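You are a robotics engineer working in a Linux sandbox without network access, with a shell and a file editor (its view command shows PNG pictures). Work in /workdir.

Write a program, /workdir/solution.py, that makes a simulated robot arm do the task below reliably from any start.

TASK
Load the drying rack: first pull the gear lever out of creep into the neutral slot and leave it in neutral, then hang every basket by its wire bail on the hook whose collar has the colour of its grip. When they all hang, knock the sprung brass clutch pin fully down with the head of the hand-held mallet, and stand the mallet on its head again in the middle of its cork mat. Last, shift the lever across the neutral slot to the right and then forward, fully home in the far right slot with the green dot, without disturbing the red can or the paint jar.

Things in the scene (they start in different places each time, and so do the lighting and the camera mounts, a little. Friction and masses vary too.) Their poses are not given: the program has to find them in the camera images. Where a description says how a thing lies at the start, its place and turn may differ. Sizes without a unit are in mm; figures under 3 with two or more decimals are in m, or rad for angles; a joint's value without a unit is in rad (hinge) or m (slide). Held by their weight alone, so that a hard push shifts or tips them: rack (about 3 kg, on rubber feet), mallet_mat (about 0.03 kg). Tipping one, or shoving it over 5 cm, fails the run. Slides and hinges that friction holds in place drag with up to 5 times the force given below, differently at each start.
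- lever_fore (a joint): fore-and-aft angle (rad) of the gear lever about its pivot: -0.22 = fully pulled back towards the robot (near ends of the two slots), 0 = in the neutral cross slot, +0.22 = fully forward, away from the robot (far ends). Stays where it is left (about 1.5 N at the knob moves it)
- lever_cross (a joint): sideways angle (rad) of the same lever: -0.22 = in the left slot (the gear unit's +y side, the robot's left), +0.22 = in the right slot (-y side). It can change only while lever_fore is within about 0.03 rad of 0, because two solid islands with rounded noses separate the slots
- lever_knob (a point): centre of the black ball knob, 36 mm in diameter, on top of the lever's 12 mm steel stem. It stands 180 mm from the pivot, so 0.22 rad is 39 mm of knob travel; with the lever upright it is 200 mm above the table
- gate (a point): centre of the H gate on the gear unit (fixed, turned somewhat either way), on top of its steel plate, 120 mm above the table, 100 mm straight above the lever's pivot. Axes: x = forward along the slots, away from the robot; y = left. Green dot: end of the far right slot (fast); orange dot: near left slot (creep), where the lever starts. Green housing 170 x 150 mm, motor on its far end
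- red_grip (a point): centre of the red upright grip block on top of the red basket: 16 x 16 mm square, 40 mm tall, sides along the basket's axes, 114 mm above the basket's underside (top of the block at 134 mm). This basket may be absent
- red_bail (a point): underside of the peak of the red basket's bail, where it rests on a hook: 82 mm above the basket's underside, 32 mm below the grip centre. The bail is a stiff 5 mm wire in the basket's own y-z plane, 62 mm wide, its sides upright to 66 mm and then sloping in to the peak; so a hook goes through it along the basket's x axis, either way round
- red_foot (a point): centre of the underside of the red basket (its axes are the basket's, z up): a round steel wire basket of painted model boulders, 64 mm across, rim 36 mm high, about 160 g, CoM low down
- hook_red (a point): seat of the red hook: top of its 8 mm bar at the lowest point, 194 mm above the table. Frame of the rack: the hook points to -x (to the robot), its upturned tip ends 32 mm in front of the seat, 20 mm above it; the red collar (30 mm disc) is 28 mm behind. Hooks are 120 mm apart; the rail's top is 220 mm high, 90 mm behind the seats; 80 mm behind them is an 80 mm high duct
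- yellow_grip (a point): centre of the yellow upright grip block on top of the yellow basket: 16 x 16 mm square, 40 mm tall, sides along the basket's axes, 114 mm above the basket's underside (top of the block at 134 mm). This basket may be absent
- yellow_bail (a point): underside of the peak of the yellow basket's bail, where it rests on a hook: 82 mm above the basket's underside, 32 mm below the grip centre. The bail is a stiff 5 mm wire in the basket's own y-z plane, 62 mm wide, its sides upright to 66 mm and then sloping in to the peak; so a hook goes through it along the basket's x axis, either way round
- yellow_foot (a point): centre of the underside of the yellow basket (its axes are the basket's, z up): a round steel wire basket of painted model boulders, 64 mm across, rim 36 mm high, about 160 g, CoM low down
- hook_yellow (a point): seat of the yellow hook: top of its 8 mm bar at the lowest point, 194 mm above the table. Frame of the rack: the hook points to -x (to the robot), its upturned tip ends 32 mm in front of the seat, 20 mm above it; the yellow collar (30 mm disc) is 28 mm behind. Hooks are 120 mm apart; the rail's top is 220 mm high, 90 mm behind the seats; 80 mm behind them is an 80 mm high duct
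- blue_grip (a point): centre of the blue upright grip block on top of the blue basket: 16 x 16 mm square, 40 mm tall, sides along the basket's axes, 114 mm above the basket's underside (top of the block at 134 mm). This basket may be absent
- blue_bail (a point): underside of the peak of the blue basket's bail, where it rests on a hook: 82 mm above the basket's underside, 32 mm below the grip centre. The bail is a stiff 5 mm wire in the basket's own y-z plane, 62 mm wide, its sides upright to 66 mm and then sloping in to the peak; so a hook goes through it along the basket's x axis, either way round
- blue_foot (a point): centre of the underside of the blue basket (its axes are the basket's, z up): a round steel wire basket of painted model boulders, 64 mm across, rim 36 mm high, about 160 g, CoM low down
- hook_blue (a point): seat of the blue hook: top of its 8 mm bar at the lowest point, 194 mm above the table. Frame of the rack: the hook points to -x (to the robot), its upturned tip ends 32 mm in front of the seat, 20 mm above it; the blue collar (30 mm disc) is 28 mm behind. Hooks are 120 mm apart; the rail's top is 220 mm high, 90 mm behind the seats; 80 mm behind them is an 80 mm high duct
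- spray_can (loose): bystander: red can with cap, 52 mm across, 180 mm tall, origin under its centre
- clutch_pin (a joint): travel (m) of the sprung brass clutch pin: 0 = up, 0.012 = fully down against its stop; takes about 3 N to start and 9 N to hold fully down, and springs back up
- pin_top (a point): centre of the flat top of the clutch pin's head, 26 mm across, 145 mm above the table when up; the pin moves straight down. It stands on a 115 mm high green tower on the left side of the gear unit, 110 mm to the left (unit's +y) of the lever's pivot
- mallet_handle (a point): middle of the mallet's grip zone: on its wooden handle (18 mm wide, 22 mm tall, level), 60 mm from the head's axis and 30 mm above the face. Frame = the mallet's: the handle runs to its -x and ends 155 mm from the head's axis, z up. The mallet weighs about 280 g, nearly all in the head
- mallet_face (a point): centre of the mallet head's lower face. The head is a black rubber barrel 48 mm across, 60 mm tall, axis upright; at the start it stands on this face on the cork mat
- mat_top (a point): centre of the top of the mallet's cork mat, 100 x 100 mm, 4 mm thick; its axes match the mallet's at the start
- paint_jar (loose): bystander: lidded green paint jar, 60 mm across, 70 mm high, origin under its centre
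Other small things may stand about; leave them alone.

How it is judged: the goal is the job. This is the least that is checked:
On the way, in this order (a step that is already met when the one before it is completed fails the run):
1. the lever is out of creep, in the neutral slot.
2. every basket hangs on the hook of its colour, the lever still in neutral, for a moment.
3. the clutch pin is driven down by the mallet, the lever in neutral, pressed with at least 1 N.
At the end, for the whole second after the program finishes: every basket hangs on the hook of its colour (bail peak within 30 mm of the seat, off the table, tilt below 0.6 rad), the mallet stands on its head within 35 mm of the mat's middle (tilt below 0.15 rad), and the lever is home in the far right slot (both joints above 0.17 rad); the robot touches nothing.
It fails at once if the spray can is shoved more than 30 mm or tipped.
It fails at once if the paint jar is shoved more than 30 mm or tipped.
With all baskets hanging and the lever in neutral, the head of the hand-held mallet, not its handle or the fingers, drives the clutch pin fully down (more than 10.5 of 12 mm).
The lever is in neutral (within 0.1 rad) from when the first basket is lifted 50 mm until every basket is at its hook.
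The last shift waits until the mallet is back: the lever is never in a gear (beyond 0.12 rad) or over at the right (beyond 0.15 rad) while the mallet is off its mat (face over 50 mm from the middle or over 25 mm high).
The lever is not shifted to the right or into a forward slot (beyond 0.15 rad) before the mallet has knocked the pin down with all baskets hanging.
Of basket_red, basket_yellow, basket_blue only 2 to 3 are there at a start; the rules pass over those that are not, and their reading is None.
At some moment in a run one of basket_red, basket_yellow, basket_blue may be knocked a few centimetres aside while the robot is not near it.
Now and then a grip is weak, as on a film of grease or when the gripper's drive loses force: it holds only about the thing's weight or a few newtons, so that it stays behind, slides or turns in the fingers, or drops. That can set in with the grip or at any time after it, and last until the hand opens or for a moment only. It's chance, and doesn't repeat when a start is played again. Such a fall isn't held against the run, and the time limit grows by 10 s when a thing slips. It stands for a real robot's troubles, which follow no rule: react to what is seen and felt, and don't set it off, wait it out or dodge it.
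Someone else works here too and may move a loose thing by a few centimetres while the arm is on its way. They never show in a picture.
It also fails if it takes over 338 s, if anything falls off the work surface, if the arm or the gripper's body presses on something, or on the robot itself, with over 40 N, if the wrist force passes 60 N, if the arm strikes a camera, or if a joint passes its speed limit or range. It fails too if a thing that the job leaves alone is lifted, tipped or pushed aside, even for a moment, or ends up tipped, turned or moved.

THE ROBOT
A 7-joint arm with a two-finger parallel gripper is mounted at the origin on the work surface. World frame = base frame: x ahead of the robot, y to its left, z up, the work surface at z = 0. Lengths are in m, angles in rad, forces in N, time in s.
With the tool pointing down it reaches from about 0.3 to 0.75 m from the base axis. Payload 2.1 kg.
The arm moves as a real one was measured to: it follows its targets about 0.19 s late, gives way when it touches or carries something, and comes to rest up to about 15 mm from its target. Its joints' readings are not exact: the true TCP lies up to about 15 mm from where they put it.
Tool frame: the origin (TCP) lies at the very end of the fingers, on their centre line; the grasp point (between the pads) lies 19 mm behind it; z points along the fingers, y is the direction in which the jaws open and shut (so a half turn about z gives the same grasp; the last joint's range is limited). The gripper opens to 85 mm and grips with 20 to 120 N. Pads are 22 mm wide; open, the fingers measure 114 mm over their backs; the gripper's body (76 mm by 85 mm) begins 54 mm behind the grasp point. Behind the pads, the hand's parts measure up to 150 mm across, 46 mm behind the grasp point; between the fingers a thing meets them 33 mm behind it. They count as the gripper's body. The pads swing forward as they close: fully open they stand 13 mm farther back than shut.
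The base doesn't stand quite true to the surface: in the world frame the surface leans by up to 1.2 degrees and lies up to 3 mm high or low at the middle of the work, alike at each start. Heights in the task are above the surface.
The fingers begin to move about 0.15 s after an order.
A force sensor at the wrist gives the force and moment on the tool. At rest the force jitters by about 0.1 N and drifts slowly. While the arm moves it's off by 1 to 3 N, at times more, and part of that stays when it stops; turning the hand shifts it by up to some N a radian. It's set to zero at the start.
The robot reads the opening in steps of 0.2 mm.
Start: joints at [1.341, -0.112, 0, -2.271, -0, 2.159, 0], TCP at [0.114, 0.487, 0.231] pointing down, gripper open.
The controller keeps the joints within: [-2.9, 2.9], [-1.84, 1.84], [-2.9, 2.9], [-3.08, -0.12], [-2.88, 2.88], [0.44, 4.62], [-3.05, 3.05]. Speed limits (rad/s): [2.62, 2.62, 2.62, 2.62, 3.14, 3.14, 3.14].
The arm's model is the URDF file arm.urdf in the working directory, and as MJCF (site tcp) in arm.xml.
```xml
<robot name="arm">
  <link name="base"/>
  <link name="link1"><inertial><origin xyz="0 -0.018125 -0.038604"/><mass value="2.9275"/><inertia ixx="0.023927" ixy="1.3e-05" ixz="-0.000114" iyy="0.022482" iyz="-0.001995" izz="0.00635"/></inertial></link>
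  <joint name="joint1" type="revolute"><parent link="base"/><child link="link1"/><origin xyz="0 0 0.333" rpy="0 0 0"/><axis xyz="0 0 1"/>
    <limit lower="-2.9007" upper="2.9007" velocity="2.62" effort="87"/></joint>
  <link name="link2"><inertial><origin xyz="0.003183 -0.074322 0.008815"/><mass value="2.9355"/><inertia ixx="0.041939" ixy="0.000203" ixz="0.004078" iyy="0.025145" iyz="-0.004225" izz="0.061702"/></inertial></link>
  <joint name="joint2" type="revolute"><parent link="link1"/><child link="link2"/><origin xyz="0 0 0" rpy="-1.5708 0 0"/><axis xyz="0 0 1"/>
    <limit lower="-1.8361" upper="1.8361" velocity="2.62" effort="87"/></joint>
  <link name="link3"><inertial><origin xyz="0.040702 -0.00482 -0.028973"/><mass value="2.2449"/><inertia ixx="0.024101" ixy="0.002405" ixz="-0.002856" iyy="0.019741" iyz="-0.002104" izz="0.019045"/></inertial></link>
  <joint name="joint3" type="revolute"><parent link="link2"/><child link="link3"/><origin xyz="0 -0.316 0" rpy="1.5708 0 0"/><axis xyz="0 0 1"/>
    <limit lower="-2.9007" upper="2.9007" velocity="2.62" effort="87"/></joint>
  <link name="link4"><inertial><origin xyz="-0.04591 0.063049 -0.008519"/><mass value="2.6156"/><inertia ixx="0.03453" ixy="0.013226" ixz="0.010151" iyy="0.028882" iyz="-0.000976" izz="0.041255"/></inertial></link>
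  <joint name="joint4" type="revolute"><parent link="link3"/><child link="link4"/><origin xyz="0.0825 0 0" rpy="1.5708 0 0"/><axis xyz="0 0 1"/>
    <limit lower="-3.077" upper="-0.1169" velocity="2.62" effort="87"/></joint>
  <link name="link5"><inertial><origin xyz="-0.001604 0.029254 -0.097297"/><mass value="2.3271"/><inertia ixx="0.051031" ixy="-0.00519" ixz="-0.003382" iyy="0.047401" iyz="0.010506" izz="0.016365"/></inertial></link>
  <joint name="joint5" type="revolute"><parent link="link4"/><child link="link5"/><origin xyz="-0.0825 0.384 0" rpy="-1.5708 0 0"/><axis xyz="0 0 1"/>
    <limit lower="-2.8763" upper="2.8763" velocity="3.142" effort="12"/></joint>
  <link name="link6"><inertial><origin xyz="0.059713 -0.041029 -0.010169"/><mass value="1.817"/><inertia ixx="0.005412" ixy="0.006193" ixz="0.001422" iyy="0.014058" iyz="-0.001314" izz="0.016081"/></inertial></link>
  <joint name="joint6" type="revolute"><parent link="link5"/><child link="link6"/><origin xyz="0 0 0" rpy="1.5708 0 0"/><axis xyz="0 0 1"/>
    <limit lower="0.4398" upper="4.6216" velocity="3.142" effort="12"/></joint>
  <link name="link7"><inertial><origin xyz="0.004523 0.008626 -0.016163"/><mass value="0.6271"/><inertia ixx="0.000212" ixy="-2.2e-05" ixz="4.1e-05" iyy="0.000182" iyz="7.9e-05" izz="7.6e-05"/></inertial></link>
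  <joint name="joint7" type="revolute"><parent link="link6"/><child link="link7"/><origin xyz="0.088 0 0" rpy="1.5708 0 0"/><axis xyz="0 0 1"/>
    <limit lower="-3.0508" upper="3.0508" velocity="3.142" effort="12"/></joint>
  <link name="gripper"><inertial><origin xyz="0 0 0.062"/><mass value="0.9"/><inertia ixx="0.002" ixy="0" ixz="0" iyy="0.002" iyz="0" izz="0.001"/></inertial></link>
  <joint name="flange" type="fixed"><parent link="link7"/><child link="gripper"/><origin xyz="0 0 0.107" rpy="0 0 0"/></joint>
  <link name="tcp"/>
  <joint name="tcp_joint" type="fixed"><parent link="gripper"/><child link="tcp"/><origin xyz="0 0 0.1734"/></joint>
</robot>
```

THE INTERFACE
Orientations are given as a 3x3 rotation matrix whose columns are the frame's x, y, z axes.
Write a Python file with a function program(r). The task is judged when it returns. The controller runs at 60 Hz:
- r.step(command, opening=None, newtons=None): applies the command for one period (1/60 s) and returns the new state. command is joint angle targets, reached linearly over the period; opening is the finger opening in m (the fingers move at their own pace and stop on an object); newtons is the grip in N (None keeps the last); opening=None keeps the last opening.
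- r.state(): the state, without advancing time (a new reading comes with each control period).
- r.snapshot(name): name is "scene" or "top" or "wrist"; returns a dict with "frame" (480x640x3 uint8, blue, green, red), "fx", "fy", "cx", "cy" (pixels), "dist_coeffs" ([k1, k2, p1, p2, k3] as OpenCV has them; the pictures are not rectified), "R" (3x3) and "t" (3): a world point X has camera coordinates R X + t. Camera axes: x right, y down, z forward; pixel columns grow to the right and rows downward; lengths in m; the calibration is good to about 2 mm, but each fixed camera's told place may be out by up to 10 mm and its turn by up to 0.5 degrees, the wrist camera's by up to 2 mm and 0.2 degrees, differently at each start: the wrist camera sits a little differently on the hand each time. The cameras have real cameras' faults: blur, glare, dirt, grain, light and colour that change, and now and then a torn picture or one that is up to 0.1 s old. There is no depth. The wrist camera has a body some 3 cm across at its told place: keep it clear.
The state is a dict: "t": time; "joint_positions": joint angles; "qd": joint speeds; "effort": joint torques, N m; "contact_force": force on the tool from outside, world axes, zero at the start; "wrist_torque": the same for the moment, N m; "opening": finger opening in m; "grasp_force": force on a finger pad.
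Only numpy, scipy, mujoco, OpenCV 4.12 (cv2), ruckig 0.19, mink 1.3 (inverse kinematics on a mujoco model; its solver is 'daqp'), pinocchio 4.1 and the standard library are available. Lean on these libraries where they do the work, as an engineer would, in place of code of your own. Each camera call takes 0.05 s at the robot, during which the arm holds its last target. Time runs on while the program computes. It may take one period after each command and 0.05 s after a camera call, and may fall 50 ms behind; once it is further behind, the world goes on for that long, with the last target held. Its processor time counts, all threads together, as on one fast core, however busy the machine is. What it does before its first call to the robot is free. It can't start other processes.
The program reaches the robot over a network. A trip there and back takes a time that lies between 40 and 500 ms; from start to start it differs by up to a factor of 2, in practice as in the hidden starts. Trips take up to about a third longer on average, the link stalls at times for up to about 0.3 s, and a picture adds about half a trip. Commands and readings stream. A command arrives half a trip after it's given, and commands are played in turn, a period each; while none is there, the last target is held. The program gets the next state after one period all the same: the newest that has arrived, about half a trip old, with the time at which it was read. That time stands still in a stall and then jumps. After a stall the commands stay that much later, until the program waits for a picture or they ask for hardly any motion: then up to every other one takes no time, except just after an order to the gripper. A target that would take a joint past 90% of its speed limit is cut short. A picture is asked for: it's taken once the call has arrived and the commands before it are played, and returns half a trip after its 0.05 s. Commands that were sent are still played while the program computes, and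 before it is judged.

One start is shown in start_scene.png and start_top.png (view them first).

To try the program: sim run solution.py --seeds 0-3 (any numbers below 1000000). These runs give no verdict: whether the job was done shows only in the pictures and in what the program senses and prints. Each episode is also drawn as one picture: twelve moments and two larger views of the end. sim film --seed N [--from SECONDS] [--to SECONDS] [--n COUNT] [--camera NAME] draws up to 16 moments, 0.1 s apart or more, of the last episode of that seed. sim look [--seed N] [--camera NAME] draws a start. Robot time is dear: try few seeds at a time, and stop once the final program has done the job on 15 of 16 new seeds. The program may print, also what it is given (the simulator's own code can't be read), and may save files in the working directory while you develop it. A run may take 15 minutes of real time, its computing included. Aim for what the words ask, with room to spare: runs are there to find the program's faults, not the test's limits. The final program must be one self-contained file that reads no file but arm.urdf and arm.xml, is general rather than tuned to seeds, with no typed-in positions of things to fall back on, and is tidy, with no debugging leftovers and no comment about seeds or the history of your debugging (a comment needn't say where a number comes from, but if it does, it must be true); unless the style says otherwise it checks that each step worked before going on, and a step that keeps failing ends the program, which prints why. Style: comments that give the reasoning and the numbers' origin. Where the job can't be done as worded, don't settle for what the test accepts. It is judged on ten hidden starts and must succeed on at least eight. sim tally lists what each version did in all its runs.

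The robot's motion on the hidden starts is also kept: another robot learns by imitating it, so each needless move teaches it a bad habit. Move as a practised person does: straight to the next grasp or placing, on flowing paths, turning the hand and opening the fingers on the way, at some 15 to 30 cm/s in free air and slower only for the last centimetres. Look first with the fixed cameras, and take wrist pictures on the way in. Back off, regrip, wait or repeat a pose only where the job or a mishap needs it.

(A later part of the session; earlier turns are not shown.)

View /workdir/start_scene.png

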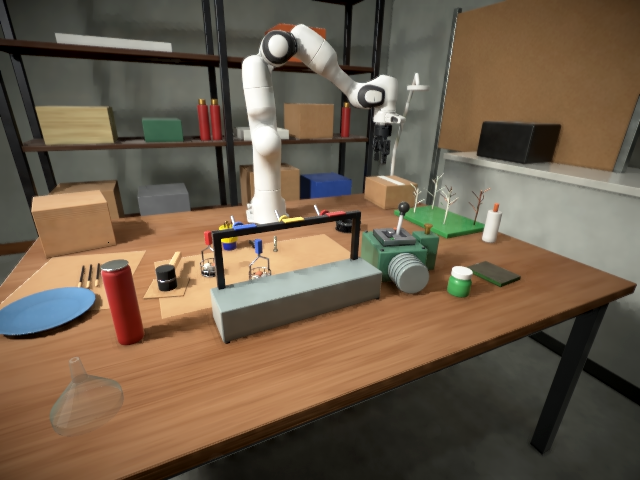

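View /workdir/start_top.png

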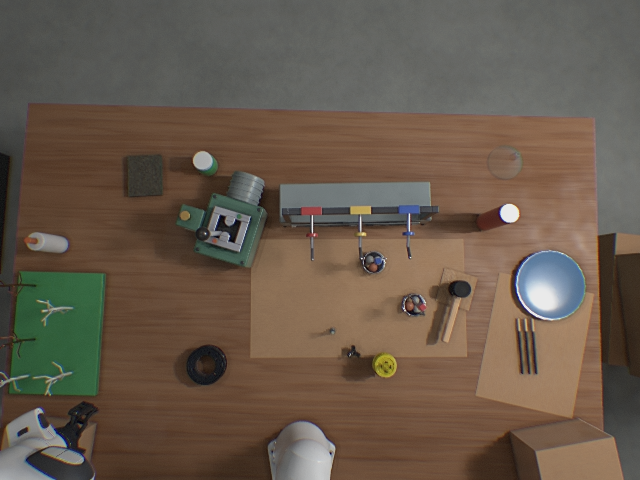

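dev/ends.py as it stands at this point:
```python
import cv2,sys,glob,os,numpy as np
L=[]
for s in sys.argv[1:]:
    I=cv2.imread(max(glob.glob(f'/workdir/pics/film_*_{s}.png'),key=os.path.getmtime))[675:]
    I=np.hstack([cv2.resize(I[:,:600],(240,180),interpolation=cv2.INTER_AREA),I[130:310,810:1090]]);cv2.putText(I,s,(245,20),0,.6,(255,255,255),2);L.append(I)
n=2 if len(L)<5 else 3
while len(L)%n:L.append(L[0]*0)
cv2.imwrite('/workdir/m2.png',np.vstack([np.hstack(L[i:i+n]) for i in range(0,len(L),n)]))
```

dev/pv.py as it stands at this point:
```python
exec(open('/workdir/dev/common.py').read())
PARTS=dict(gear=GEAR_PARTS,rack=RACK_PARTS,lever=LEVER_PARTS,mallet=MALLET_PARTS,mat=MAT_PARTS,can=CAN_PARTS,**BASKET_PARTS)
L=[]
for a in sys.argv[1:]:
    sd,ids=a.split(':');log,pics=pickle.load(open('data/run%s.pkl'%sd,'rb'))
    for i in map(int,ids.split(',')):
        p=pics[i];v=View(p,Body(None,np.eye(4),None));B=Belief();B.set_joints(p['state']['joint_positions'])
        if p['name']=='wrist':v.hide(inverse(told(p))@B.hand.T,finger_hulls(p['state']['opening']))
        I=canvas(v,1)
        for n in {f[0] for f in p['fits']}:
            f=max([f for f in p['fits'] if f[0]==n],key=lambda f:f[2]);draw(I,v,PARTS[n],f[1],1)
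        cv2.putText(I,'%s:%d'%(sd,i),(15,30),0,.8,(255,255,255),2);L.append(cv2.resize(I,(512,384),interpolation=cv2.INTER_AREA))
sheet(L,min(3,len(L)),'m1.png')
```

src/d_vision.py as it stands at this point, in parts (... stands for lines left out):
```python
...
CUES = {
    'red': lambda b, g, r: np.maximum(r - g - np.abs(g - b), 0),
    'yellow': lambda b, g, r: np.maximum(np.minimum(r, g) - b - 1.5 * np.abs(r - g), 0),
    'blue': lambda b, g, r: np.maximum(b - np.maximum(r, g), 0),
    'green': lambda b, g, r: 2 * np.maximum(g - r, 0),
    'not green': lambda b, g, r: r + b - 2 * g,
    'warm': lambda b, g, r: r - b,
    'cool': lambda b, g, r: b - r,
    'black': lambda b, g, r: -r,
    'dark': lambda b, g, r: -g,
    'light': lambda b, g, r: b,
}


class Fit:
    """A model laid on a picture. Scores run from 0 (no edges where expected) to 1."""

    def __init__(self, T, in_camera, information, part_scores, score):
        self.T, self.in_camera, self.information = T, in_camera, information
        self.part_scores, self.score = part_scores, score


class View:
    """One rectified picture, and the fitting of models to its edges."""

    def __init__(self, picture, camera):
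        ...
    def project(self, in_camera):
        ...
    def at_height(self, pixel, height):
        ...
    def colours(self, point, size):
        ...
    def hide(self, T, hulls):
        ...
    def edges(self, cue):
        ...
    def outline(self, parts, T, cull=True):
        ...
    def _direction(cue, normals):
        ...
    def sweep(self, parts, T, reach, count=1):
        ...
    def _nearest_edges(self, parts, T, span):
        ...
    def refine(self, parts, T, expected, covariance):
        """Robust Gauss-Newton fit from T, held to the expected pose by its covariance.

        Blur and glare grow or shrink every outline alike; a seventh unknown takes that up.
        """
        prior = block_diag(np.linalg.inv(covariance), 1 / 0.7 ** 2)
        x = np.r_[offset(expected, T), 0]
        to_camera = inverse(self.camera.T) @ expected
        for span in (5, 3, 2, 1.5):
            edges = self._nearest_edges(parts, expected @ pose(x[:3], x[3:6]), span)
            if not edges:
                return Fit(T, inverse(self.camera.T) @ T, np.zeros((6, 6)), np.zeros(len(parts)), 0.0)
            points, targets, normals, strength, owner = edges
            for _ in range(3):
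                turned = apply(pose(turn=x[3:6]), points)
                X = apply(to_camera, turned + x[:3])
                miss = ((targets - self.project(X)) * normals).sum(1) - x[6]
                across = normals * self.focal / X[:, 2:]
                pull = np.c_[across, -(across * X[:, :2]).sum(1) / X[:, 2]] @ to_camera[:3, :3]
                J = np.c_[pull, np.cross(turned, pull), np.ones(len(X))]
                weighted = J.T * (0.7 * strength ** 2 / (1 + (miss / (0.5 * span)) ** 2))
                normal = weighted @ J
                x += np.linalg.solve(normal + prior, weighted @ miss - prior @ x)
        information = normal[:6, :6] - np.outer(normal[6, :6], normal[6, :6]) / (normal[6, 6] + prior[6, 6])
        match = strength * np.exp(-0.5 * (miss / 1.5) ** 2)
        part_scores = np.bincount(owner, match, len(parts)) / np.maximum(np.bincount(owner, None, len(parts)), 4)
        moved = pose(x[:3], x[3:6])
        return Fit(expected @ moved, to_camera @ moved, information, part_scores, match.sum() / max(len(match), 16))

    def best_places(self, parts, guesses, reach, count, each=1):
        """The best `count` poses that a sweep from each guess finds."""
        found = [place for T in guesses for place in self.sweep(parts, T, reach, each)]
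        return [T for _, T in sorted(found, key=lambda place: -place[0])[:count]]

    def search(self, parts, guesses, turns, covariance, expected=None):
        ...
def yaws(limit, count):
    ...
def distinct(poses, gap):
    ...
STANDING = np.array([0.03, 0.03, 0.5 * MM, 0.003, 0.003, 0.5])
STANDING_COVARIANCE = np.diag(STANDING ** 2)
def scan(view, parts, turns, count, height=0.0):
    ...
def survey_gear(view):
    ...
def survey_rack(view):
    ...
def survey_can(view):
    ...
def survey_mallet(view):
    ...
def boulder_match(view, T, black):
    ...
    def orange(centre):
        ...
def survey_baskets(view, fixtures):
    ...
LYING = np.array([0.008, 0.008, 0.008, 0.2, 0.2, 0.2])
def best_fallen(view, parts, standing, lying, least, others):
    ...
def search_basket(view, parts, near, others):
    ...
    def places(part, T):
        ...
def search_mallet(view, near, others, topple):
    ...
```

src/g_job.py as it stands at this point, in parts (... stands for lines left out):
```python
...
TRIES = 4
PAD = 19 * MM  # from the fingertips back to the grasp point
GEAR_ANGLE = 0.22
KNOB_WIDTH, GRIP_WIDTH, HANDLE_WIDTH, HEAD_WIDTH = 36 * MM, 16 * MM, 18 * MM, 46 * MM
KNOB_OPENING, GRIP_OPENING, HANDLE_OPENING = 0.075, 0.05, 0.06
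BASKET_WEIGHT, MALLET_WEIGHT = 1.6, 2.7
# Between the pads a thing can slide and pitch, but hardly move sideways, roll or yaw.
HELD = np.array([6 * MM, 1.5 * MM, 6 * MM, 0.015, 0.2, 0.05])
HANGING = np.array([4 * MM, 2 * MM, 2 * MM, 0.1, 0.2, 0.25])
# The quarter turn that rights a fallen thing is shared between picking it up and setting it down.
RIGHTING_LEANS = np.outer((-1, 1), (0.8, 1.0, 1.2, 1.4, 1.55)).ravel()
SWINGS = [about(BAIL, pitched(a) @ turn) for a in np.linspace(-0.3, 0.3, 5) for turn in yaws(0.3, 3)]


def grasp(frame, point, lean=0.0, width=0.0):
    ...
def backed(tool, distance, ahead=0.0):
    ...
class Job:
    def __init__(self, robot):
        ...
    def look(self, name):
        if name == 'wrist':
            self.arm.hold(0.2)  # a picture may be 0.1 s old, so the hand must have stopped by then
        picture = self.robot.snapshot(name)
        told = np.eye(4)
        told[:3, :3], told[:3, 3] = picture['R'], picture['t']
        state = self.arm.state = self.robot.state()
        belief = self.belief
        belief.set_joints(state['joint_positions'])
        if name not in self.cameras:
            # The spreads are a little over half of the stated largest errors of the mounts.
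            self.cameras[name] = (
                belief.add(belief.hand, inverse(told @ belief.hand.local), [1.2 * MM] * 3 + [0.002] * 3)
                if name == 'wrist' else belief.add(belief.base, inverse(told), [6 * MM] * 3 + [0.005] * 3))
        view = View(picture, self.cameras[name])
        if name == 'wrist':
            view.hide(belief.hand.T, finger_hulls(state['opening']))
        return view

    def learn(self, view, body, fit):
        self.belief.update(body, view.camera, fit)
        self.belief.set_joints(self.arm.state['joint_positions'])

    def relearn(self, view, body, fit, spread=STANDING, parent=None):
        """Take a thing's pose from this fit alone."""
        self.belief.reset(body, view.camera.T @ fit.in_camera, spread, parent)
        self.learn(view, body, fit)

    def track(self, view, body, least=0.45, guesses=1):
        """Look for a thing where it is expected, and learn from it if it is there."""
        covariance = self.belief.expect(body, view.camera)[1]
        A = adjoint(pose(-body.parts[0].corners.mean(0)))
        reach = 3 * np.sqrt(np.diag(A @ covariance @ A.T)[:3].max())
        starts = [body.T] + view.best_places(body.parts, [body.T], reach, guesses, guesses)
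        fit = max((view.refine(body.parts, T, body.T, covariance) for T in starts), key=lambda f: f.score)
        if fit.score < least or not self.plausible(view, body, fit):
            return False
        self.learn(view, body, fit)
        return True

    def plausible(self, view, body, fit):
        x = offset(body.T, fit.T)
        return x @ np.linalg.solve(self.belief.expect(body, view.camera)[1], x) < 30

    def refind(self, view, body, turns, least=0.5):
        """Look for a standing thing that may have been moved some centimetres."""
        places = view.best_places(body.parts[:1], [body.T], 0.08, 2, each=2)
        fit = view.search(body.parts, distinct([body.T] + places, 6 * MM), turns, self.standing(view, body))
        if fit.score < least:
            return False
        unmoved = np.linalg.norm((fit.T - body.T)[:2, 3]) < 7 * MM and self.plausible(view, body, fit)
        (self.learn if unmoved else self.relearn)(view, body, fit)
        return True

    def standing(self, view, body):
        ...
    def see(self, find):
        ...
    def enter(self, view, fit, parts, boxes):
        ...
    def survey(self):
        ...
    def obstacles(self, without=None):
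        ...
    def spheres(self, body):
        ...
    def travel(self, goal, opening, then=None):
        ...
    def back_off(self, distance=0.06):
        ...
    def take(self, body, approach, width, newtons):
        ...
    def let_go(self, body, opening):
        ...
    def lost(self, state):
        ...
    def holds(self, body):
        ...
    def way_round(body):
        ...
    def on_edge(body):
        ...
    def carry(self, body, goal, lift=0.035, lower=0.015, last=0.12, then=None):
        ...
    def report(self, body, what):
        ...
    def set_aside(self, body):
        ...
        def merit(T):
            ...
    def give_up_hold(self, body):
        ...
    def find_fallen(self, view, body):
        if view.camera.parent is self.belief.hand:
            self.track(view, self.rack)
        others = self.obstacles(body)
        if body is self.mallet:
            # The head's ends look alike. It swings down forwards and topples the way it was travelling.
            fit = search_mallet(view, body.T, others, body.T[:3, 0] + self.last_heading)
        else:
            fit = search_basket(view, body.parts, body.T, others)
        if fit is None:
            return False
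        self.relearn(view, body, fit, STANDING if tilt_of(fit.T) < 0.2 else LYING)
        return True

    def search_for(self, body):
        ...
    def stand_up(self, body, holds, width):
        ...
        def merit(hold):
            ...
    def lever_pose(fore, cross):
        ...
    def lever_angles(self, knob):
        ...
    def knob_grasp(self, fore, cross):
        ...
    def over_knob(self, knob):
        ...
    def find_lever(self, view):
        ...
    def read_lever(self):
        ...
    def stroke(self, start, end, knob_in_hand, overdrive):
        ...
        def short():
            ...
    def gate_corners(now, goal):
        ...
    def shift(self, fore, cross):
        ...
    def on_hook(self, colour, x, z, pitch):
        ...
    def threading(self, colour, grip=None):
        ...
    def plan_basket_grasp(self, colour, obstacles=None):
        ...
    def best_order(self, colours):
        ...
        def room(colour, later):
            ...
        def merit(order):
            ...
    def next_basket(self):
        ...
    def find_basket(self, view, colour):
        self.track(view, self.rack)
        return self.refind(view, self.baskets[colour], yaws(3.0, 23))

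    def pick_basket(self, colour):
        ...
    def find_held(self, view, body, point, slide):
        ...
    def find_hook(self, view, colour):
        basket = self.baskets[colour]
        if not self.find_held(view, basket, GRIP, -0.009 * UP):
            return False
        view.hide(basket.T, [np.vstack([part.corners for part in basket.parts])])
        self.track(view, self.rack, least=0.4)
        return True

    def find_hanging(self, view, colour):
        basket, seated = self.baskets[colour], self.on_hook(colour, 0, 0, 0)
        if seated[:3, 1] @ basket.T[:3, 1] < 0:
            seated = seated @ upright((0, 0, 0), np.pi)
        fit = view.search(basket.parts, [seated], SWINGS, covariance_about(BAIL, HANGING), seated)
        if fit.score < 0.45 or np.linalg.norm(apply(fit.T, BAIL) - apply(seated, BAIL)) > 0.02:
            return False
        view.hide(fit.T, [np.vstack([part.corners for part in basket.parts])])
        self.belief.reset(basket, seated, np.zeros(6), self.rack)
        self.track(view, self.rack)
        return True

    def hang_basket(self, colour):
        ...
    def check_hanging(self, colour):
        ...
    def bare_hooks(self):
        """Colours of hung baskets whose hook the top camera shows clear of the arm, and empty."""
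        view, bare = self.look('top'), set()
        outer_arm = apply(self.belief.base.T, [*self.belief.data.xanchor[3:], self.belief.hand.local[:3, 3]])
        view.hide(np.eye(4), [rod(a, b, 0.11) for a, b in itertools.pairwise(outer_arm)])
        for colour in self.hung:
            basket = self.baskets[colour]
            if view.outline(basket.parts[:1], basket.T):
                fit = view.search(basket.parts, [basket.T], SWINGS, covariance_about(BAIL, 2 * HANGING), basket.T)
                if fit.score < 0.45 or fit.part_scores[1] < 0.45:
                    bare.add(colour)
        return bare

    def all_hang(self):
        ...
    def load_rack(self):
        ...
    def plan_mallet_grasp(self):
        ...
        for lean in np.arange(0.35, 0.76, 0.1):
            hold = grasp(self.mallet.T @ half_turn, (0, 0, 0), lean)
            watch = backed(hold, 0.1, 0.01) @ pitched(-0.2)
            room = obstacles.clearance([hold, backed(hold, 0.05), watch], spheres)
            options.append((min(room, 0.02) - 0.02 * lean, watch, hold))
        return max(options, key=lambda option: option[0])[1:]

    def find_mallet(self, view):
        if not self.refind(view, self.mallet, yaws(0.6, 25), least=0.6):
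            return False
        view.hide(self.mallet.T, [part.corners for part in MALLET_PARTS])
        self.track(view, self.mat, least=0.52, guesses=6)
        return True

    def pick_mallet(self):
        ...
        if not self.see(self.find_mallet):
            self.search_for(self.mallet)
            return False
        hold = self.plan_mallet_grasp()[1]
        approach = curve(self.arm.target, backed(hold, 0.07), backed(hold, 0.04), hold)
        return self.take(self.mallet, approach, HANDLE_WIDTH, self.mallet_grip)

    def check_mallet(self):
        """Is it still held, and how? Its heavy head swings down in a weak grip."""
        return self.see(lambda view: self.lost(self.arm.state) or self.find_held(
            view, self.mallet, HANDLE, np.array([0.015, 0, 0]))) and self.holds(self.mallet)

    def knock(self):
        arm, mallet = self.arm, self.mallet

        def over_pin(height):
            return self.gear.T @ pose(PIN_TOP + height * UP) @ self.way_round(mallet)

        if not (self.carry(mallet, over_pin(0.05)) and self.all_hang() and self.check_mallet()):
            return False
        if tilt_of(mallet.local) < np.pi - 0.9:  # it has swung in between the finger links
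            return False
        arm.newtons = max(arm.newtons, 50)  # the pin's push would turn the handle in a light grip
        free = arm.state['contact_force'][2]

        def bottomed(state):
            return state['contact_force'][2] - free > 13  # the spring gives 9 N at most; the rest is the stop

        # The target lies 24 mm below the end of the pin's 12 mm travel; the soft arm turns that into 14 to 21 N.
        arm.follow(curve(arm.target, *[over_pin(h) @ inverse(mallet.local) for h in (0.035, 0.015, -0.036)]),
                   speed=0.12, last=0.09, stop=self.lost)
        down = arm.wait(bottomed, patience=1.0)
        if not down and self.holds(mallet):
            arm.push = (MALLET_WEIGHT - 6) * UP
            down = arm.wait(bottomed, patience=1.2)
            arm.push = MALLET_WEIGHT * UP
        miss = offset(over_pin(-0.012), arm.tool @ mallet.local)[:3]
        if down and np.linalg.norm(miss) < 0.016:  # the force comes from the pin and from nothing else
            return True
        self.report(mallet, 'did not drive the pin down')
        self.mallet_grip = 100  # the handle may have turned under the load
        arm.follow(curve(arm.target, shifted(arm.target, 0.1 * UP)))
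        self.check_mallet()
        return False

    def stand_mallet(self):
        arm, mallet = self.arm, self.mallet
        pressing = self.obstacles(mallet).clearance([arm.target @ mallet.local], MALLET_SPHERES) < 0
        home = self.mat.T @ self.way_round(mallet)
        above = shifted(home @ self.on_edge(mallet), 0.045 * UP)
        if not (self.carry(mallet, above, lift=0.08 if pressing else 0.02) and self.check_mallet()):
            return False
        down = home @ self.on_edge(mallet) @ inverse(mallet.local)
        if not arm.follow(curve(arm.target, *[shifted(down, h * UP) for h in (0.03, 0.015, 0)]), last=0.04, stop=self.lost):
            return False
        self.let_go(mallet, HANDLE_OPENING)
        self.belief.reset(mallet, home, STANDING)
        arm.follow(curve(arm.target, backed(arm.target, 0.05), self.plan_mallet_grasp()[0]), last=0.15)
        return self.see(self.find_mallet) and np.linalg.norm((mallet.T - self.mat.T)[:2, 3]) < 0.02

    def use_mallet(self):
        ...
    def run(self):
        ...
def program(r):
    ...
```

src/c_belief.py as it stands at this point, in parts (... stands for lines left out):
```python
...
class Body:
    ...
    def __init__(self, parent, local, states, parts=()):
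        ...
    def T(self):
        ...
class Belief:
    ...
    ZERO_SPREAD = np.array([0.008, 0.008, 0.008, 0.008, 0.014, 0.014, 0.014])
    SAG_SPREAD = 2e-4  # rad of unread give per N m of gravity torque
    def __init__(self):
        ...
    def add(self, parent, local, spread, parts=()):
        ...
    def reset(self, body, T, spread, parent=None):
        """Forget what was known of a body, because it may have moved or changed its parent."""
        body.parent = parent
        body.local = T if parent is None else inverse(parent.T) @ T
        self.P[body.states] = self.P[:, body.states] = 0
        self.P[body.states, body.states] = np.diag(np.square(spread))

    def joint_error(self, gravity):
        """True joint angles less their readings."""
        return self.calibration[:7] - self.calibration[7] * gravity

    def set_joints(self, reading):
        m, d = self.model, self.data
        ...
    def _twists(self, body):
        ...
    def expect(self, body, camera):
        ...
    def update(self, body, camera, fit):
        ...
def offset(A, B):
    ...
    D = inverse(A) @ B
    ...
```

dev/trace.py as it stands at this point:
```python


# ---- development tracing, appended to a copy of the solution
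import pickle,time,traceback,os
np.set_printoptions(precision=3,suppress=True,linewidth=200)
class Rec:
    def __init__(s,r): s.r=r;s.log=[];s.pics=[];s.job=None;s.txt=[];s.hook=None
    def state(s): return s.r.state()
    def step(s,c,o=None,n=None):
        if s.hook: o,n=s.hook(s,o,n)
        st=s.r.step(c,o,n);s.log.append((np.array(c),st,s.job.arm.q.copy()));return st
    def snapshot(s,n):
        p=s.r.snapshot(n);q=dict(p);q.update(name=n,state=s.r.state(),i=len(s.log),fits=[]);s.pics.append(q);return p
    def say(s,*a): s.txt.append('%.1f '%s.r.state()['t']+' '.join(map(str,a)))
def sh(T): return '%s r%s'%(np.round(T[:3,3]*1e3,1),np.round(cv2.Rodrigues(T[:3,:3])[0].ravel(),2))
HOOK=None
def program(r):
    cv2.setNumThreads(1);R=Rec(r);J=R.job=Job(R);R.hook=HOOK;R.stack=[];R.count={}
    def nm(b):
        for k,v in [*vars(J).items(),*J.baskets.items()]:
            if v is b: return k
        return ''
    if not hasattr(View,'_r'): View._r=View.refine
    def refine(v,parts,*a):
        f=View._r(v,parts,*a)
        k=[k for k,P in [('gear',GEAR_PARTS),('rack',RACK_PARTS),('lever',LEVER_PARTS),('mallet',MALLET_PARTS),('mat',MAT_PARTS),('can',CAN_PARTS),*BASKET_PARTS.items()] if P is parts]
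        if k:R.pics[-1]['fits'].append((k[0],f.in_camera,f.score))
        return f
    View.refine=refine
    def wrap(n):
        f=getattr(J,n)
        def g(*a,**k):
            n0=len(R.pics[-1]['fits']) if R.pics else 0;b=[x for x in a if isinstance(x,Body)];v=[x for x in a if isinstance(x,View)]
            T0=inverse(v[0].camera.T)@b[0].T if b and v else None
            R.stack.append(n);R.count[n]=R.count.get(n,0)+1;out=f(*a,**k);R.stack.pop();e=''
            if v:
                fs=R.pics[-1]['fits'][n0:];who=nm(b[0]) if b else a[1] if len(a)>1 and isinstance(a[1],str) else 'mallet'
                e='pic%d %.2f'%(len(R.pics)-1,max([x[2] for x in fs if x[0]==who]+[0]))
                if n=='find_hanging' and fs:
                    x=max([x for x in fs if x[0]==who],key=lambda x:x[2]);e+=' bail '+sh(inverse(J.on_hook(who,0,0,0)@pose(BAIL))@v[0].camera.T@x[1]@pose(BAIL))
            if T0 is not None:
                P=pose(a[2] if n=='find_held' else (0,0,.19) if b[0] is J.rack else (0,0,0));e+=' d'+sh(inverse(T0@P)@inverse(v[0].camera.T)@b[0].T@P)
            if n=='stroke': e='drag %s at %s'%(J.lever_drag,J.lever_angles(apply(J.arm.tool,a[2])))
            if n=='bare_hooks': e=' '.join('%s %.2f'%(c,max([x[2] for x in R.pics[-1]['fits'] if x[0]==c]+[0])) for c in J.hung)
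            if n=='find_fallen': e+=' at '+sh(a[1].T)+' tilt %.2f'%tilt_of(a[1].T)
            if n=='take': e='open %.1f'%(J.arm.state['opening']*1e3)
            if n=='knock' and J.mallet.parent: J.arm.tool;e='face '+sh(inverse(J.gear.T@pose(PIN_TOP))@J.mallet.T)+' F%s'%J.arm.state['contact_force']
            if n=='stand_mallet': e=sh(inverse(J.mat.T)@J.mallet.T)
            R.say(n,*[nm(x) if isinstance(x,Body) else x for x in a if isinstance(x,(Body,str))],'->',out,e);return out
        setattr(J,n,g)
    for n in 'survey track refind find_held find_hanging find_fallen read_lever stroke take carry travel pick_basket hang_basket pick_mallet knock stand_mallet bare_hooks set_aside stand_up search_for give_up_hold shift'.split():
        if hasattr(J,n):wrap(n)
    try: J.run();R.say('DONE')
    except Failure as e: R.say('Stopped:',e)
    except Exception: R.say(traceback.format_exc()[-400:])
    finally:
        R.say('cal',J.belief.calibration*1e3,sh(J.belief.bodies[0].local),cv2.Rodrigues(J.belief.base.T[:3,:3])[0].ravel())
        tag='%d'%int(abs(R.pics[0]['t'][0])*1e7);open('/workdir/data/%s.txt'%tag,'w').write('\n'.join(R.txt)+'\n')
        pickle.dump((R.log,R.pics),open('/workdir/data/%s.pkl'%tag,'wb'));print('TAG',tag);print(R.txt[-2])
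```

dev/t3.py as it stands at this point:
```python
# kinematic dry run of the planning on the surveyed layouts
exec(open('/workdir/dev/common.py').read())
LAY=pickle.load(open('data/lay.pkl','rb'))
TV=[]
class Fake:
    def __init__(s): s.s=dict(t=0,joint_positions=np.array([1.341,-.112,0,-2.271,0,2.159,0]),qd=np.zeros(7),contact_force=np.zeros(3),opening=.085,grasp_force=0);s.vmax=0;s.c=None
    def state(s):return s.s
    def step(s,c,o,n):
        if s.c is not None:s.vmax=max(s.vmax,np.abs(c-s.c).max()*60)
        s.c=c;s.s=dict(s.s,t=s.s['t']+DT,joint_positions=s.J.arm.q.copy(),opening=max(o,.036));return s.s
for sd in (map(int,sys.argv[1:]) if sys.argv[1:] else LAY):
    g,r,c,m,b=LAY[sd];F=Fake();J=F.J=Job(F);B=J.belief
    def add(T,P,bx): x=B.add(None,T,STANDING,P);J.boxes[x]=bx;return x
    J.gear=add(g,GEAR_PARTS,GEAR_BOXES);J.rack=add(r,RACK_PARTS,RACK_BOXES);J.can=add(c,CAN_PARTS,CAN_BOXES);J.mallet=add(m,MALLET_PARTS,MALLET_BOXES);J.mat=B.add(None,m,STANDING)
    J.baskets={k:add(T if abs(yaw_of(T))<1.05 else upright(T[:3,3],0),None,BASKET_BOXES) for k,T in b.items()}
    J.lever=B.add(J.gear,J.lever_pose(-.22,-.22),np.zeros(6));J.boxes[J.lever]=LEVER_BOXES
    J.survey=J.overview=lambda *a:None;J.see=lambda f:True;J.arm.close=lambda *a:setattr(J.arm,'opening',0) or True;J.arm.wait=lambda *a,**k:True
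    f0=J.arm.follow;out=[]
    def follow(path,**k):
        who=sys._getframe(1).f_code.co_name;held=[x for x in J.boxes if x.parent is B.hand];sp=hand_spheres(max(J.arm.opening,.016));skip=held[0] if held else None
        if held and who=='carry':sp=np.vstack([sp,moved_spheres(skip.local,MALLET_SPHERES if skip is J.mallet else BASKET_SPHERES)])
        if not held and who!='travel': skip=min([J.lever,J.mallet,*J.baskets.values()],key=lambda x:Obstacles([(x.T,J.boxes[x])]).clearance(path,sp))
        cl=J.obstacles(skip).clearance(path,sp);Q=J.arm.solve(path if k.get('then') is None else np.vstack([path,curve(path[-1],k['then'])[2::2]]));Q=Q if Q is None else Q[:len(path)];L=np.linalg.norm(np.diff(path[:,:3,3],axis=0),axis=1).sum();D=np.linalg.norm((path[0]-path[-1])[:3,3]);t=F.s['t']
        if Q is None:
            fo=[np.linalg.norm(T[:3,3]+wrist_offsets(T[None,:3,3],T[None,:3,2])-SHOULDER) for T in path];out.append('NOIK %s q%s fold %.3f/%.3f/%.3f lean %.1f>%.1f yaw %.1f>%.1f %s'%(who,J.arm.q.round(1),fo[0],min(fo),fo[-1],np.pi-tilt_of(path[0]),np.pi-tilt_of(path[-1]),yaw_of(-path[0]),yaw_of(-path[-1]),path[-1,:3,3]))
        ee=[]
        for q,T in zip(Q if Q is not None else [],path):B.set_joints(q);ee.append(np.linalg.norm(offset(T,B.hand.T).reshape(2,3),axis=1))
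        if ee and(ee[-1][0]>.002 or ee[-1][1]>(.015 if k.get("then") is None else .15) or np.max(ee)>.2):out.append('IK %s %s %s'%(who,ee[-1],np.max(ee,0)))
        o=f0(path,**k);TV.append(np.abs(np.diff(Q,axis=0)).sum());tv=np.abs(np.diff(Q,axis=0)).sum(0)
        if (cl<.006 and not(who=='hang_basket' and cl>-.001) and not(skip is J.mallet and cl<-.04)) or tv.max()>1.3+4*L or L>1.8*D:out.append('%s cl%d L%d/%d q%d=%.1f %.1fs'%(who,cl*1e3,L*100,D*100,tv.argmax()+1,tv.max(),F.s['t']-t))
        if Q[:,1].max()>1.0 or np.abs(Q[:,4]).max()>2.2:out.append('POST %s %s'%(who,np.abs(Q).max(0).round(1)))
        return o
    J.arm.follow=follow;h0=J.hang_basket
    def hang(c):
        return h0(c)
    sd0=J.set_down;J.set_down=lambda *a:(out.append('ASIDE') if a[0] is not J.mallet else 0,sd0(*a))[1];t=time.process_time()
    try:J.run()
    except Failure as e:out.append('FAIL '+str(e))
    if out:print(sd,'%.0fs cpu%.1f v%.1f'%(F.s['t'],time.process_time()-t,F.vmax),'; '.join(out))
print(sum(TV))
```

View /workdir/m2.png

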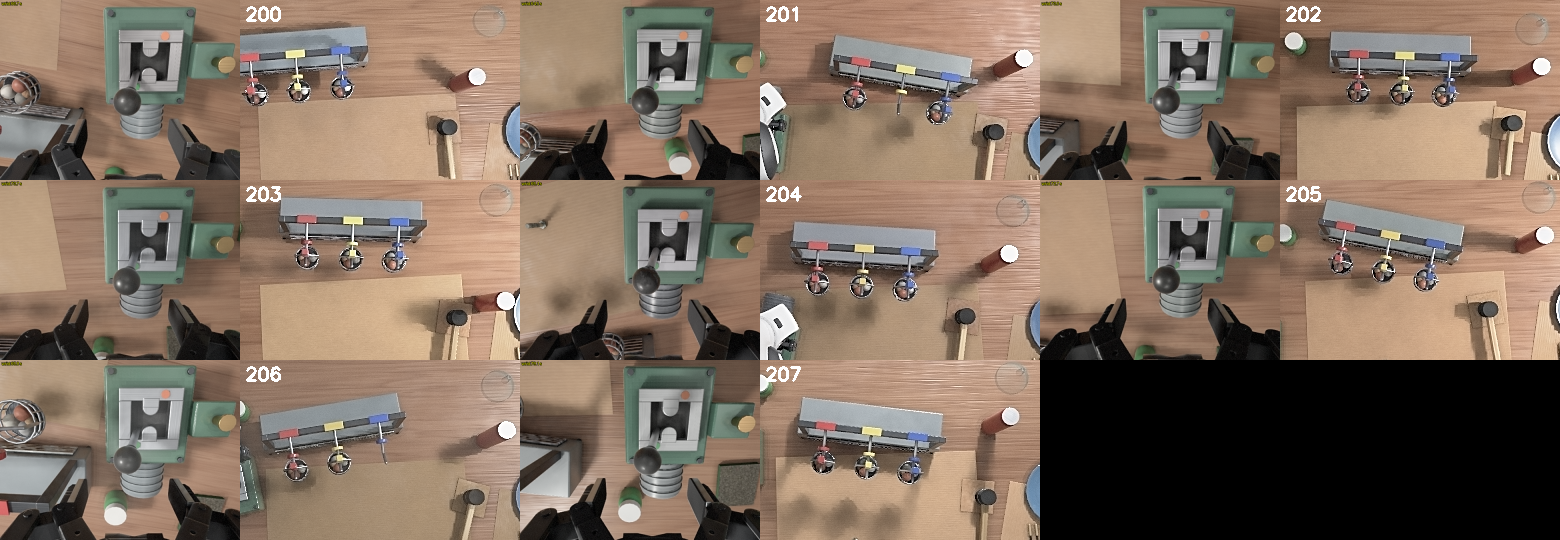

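```bash
cd /workdir; for r in 208-211 212-215; do sim run solution.py --seeds $r | grep -v -e drawn -e printed: | sed 's/(forces smoothed.*limit)//; s/Done: .*/Done/' | cut -c1-190; done; python dev/ends.py $(seq 208 215)
```

```text
seed 208: ran (63.42 s, 3.16 s of it while the program computed)
  peaks : {'wrist_N': 27.25, 'joint_speed': 0.44}; upsets: ['basket_red knocked at 26.2 s']
    Done
seed 209: ran (59.39 s, 2.77 s of it while the program computed)
  peaks : {'wrist_N': 16.22, 'joint_speed': 0.45}
    Done
seed 210: ran (62.61 s, 3.19 s of it while the program computed)
  peaks : {'wrist_N': 13.65, 'joint_speed': 0.44}; upsets: ['basket_red was moved 23 mm at 22.8 s', 'basket_red knocked at 35.4 s']
    Done
seed 211: ran (24.83 s, 1.93 s of it while the program computed)
  peaks : {'wrist_N': 7.36, 'joint_speed': 0.45}; upsets: ['rack was moved 22 mm at 14.4 s', 'basket_blue knocked at 23.5 s']
    23.2 s: the yellow basket is not on its hook
    Stopped: the path leaves the reach of the arm
4 run
seed 212: ran (60.31 s, 2.82 s of it while the program computed)
  peaks : {'wrist_N': 19.33, 'joint_speed': 0.44}
    Done
seed 213: ran (67.36 s, 3.42 s of it while the program computed)
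  peaks : {'wrist_N': 14.59, 'joint_speed': 0.44}
    Done
seed 214: ran (69.21 s, 3.57 s of it while the program computed)
  peaks : {'wrist_N': 23.66, 'joint_speed': 0.43}; upsets: ['basket_red was moved 24 mm at 10.0 s', 'basket_blue knocked at 18.3 s']
    Done
seed 215: ran (107.32 s, 17.14 s of it while the program computed)
  peaks : {'wrist_N': 14.69, 'joint_speed': 0.46}; upsets: ['rack was moved 25 mm at 14.1 s', 'basket_yellow knocked at 57.4 s']
    16.7 s: the blue basket dropped
    26.6 s: the yellow basket caught on something at the hook
    30.2 s: the yellow basket caught on something at the hook
    38.5 s: the yellow basket stayed behind
    45.2 s: the yellow basket caught on something at the hook
    52.0 s: the yellow basket is not on its hook
    Stopped: the yellow basket does not get onto its hook
4 run
```

```bash
cd /workdir; python dev/pv.py 100:13 101:5,15; python dev/ends.py 208 209 210 211 212 213 214 215; python -c "
import cv2,numpy as np
a=cv2.imread('m1.png');b=cv2.imread('m2.png');cv2.imwrite('m1.png',np.vstack([cv2.resize(a,(1560,390)),b]))"
```

View /workdir/m1.png

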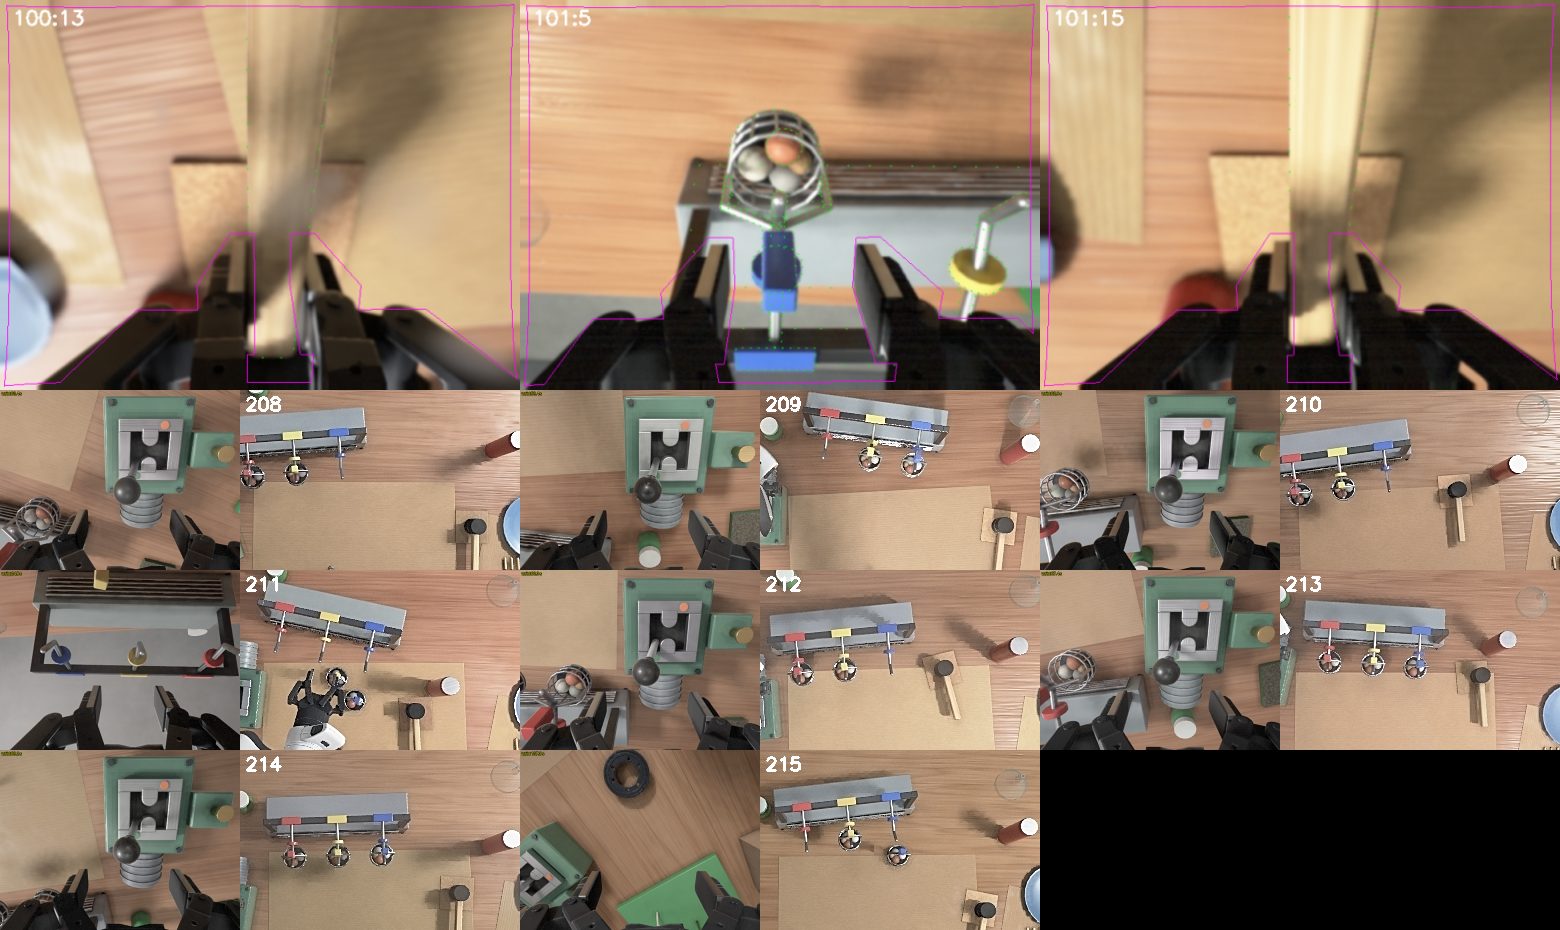

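```bash
cd /workdir; export OMP_NUM_THREADS=1; python - <<'E'
exec(open('dev/ed.py').read())
edit('src/d_vision.py',("    def best_places(",'''    def slide(self, parts, T, reach, count):
        """Slide a model over the table by up to `reach`; the best poses.

        Unlike `sweep` this keeps the perspective right, which a large thing seen from near needs.
        """
        steps = np.arange(-reach, reach + MM, 2.5 * MM, dtype=np.float32)
        shifts = np.stack(np.meshgrid(steps, steps, np.float32(0)), -1).reshape(-1, 3)
        to_camera = inverse(self.camera.T).astype(np.float32)
        total, blurred = np.zeros(len(shifts), np.float32), {}
        for part, points, _, normals in self.outline(parts, T, cull=False):
            if part.cue not in blurred:
                blurred[part.cue] = cv2.blur(self.edges(part.cue)[1] * (self.clear > 0)[..., None], (5, 5))
            X = apply(to_camera @ T, points[::2]).astype(np.float32)[:, None] + shifts @ to_camera[:3, :3].T
            pixels = self.project(X.reshape(-1, 3)).astype(np.float32).reshape(len(X), -1, 2)
            total += np.einsum('ijk,ik->j', cv2.remap(blurred[part.cue], pixels, None, cv2.INTER_NEAREST),
                               self._direction(part.cue, normals[::2]))
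        found = []
        for _ in range(count):
            best = shifts[total.argmax()]
            total[np.linalg.norm(shifts - best, axis=1) < 4 * MM] = -np.inf
            found.append(shifted(T, best))
        return found

    def best_places('''),
("def __init__(self, T, in_camera, information, part_scores, score):","def __init__(self, T, in_camera, information, part_scores, score, support):"),("self.part_scores, self.score = part_scores, score","self.part_scores, self.score, self.support = part_scores, score, support"),
('''(no edges where expected) to 1."""''','''(no edges where expected) to 1.

    `support` is the number of outline points that found their edge.
    """'''),("np.zeros(len(parts)), 0.0)","np.zeros(len(parts)), 0.0, 0.0)"),
("        return Fit(expected @ moved, to_camera @ moved, information, part_scores, match.sum() / max(len(match), 16))","        score = match.sum() / max(len(match), 16)\n        return Fit(expected @ moved, to_camera @ moved, information, part_scores, score, match.sum())"))
edit('src/g_job.py',("    def refind(self",'''    def relocate(self, view, body):
        """Look for the rack or the mat, which someone may have shoved some centimetres; False if it is not seen."""
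        def sound(fit):
            if body is self.mat:
                return fit.score > 0.52 and fit.support > 10
            return fit.score > 0.42 and fit.part_scores[:6].max() > 0.5  # only a collar or a tag fixes it sideways

        def best(starts, covariance):
            fits = [view.refine(body.parts, T, body.T, covariance) for T in starts]
            return max(filter(sound, fits), key=lambda fit: fit.score, default=None)

        covariance = self.belief.expect(body, view.camera)[1]
        stayed = best([body.T] + view.best_places(body.parts, [body.T], 4 * MM, 1), covariance)
        shoved = best(view.slide(body.parts, body.T, 0.045, 4), covariance + np.diag(SHOVED ** 2))
        if shoved and (not stayed or shoved.score > stayed.score + 0.03):
            if not self.plausible(view, body, shoved, limit=12):
                self.belief.loosen(body, SHOVED)
            self.learn(view, body, shoved)
        elif stayed:
            self.learn(view, body, stayed)
        return bool(stayed or shoved)

    def refind(self'''),
("def plausible(self, view, body, fit):","def plausible(self, view, body, fit, limit=30):\n        \"\"\"Chi-square test of a fit against what was expected.\"\"\""),("[1], x) < 30","[1], x) < limit"),
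("least=0.45, guesses=1):","least=0.45):"),("reach, guesses, guesses)","reach, 1)"),
("HANGING = np","SHOVED = np.array([0.02, 0.02, 0, 0, 0, 0.05])\nHANGING = np"),
("self.track(view, self.mat, least=0.52, guesses=6)","self.relocate(view, self.mat)"),
("        self.track(view, self.rack, least=0.4)\n        return True","        return self.relocate(view, self.rack) or self.relocate(self.look('top'), self.rack)"),
("""        basket, seated = self.baskets[colour], self.on_hook(colour, 0, 0, 0)
""","""        self.relocate(view, self.rack)
        basket, seated = self.baskets[colour], self.on_hook(colour, 0, 0, 0)
"""),
("""        view.hide(fit.T, [np.vstack([part.corners for part in basket.parts])])
        self.belief.reset(basket, seated, np.zeros(6), self.rack)
        self.track(view, self.rack)
""","        self.belief.reset(basket, seated, np.zeros(6), self.rack)\n"),
("""        if view.camera.parent is self.belief.hand:
            self.track(view, self.rack)
""","        self.relocate(view, self.rack)\n"),("self.track(view, self.rack)","self.relocate(view, self.rack)"),
("""        outer_arm = apply(self.belief.base.T, [*self.belief.data.xanchor[3:], self.belief.hand.local[:3, 3]])
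        view.hide(np.eye(4), [rod(a, b, 0.11) for a, b in itertools.pairwise(outer_arm)])
""","        self.relocate(view, self.rack)\n"),
("finger_hulls(state['opening']))\n","""finger_hulls(state['opening']))
        else:
            outer_arm = [*belief.data.xanchor[3:], belief.hand.local[:3, 3]]
            view.hide(belief.base.T, [rod(a, b, 0.1) for a, b in itertools.pairwise(outer_arm)])
"""),
('''    def check_mallet(self):
        """Is it still held, and how? Its heavy head swings down in a weak grip."""
        return self.see(lambda view: self.lost(self.arm.state) or self.find_held(
            view, self.mallet, HANDLE, np.array([0.015, 0, 0]))) and self.holds(self.mallet)
''','''    def check_mallet(self, over_mat=False):
        """Is it still held, and how? Its heavy head swings down in a weak grip."""
        def find(view):
            if not self.find_held(view, self.mallet, HANDLE, np.array([0.015, 0, 0])):
                return False
            if over_mat:
                self.find_mat(view)
            return True

        return self.see(lambda view: self.lost(self.arm.state) or find(view)) and self.holds(self.mallet)
'''),
("""        view.hide(self.mallet.T, [part.corners for part in MALLET_PARTS])
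        self.relocate(view, self.mat)
""","        self.find_mat(view)\n"),
("    def find_mallet(self","""    def find_mat(self, view):
        view.hide(self.mallet.T, [part.corners for part in MALLET_PARTS])
        self.relocate(view, self.mat)

    def find_mallet(self"""),
("""else 0.02) and self.check_mallet()):
            return False
""","""else 0.02) and self.check_mallet(over_mat=True)):
            return False
        home = self.mat.T @ self.way_round(mallet)
"""),("14 to 21 N","some 15 to 25 N"))
edit('src/c_belief.py',("    def joint_error(self",'''    def loosen(self, body, spread):
        self.P[body.states, body.states] += np.diag(np.square(spread))

    def joint_error(self'''))
edit('dev/trace.py',("survey track refind","survey track relocate refind"))
s=open('dev/t3.py').read()
s=s.replace("        return h0(c)","        o=h0(c);J.search_for(J.baskets[c]);return o").replace("    if out:print","    out=[o for o in out if o[:4] in('NOIK','FAIL','IK t') or 'cl-' in o and 'cl-4' not in o and 'knock' not in o]\n    if out:print").replace("J.see=","J.report=lambda *a:0;J.see=")
open('dev/t5.py','w').write(s);edit('dev/t3.py',("J.see=","J.report=lambda *a:0;J.see="))
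E
cat > dev/t6.py <<'E'
# re-finding the rack and the mat in recorded pictures, from wrong expectations
exec(open('/workdir/dev/common.py').read())
cv2.setNumThreads(1);rg=np.random.default_rng(0);import collections;C=collections.defaultdict(collections.Counter);TT=[]
for sd in(0,4,9,11,21,40,72,77,100,101,2):
    log,pics=pickle.load(open('data/run%d.pkl'%sd,'rb'));txt=open('data/run%d.txt'%sd).read().split('\n')
    def best(p,n):
        f=max([f for f in p['fits'] if f[0]==n],key=lambda f:f[2],default=None);return f
    kind={int(l.split('pic')[1].split()[0]):(l.split()[1],l.split()[2]) for l in txt if 'pic' in l and l.split()[1] in('find_held','find_hanging','refind')}
    for i,p in enumerate(pics):
        k,who=kind.get(i,(None,None))
        if k is None:continue
        name='mat' if who=='mallet' else 'rack'
        if name=='mat' and k=='find_held':
            f=best(pics[i+1],'mat')
            if not f or f[2]<.55:continue
            T=told(pics[i+1])@f[1]
        else:
            f=best(p,name)
            if not f or f[2]<(.55 if name=='mat' else .45):continue
            T=told(p)@f[1]
        for moved in(0,1,1):
            class F:
                state=staticmethod(lambda:p['state']);snapshot=staticmethod(lambda n:p);step=staticmethod(lambda *a:p['state'])
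            J=Job(F);J.belief.P*=0;v=J.look('wrist');J.belief.P*=0;a=rg.uniform(0,6.3);d=rg.uniform(.015,.035) if moved else .002
            b=J.belief.add(None,T@upright((d*np.cos(a),d*np.sin(a),rg.normal()*.001),rg.normal()*(.02 if moved else .003)),[.002,.002,.002,.003,.003,.005],MAT_PARTS if name=='mat' else RACK_PARTS);setattr(J,name,b)
            if name=='mat':v.hide(told(p)@best(p,who)[1],[x.corners for x in MALLET_PARTS])
            elif k=='find_held':v.hide(told(p)@best(p,who)[1],[np.vstack([x.corners for x in BASKET_PARTS[who]])])
            t=time.process_time();ok=J.relocate(v,b);TT.append(time.process_time()-t);P=(0,HOOK_Y[who]*MM*(k!='refind'),.194) if name=='rack' else(0,0,0);e=np.linalg.norm(apply(b.T,P)-apply(T,P))
            r='unseen' if not ok else 'ok' if e<.006 else 'off';C[name,k,moved][r]+=1
            if r=='off' and e>.008:print('%d:%d %s %s m%d %dmm'%(sd,i,name,k,moved,e*1e3),end='; ')
print()
for k in sorted(C):print(k,dict(C[k]))
print(np.mean(TT))
E
python dev/t6.py; python dev/t5.py | cut -c1-200
```

```text
0:6 rack refind m1 31mm; 0:12 mat refind m1 8mm; 11:7 rack refind m1 15mm; 40:7 rack find_held m1 10mm; 100:5 rack find_held m1 12mm; 2:7 rack find_held m1 10mm; 2:7 rack find_held m1 9mm; 
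('mat', 'find_held', 0) {'ok': 8}
('mat', 'find_held', 1) {'ok': 15, 'unseen': 1}
('mat', 'refind', 0) {'ok': 18}
('mat', 'refind', 1) {'off': 1, 'ok': 35}
('rack', 'find_hanging', 0) {'ok': 27}
('rack', 'find_hanging', 1) {'ok': 50, 'off': 2, 'unseen': 2}
('rack', 'find_held', 0) {'ok': 19, 'unseen': 4}
('rack', 'find_held', 1) {'off': 5, 'ok': 35, 'unseen': 6}
('rack', 'refind', 0) {'ok': 3, 'unseen': 16}
('rack', 'refind', 1) {'ok': 6, 'off': 2, 'unseen': 30}
0.09215852253684206
5646.482462823258
```

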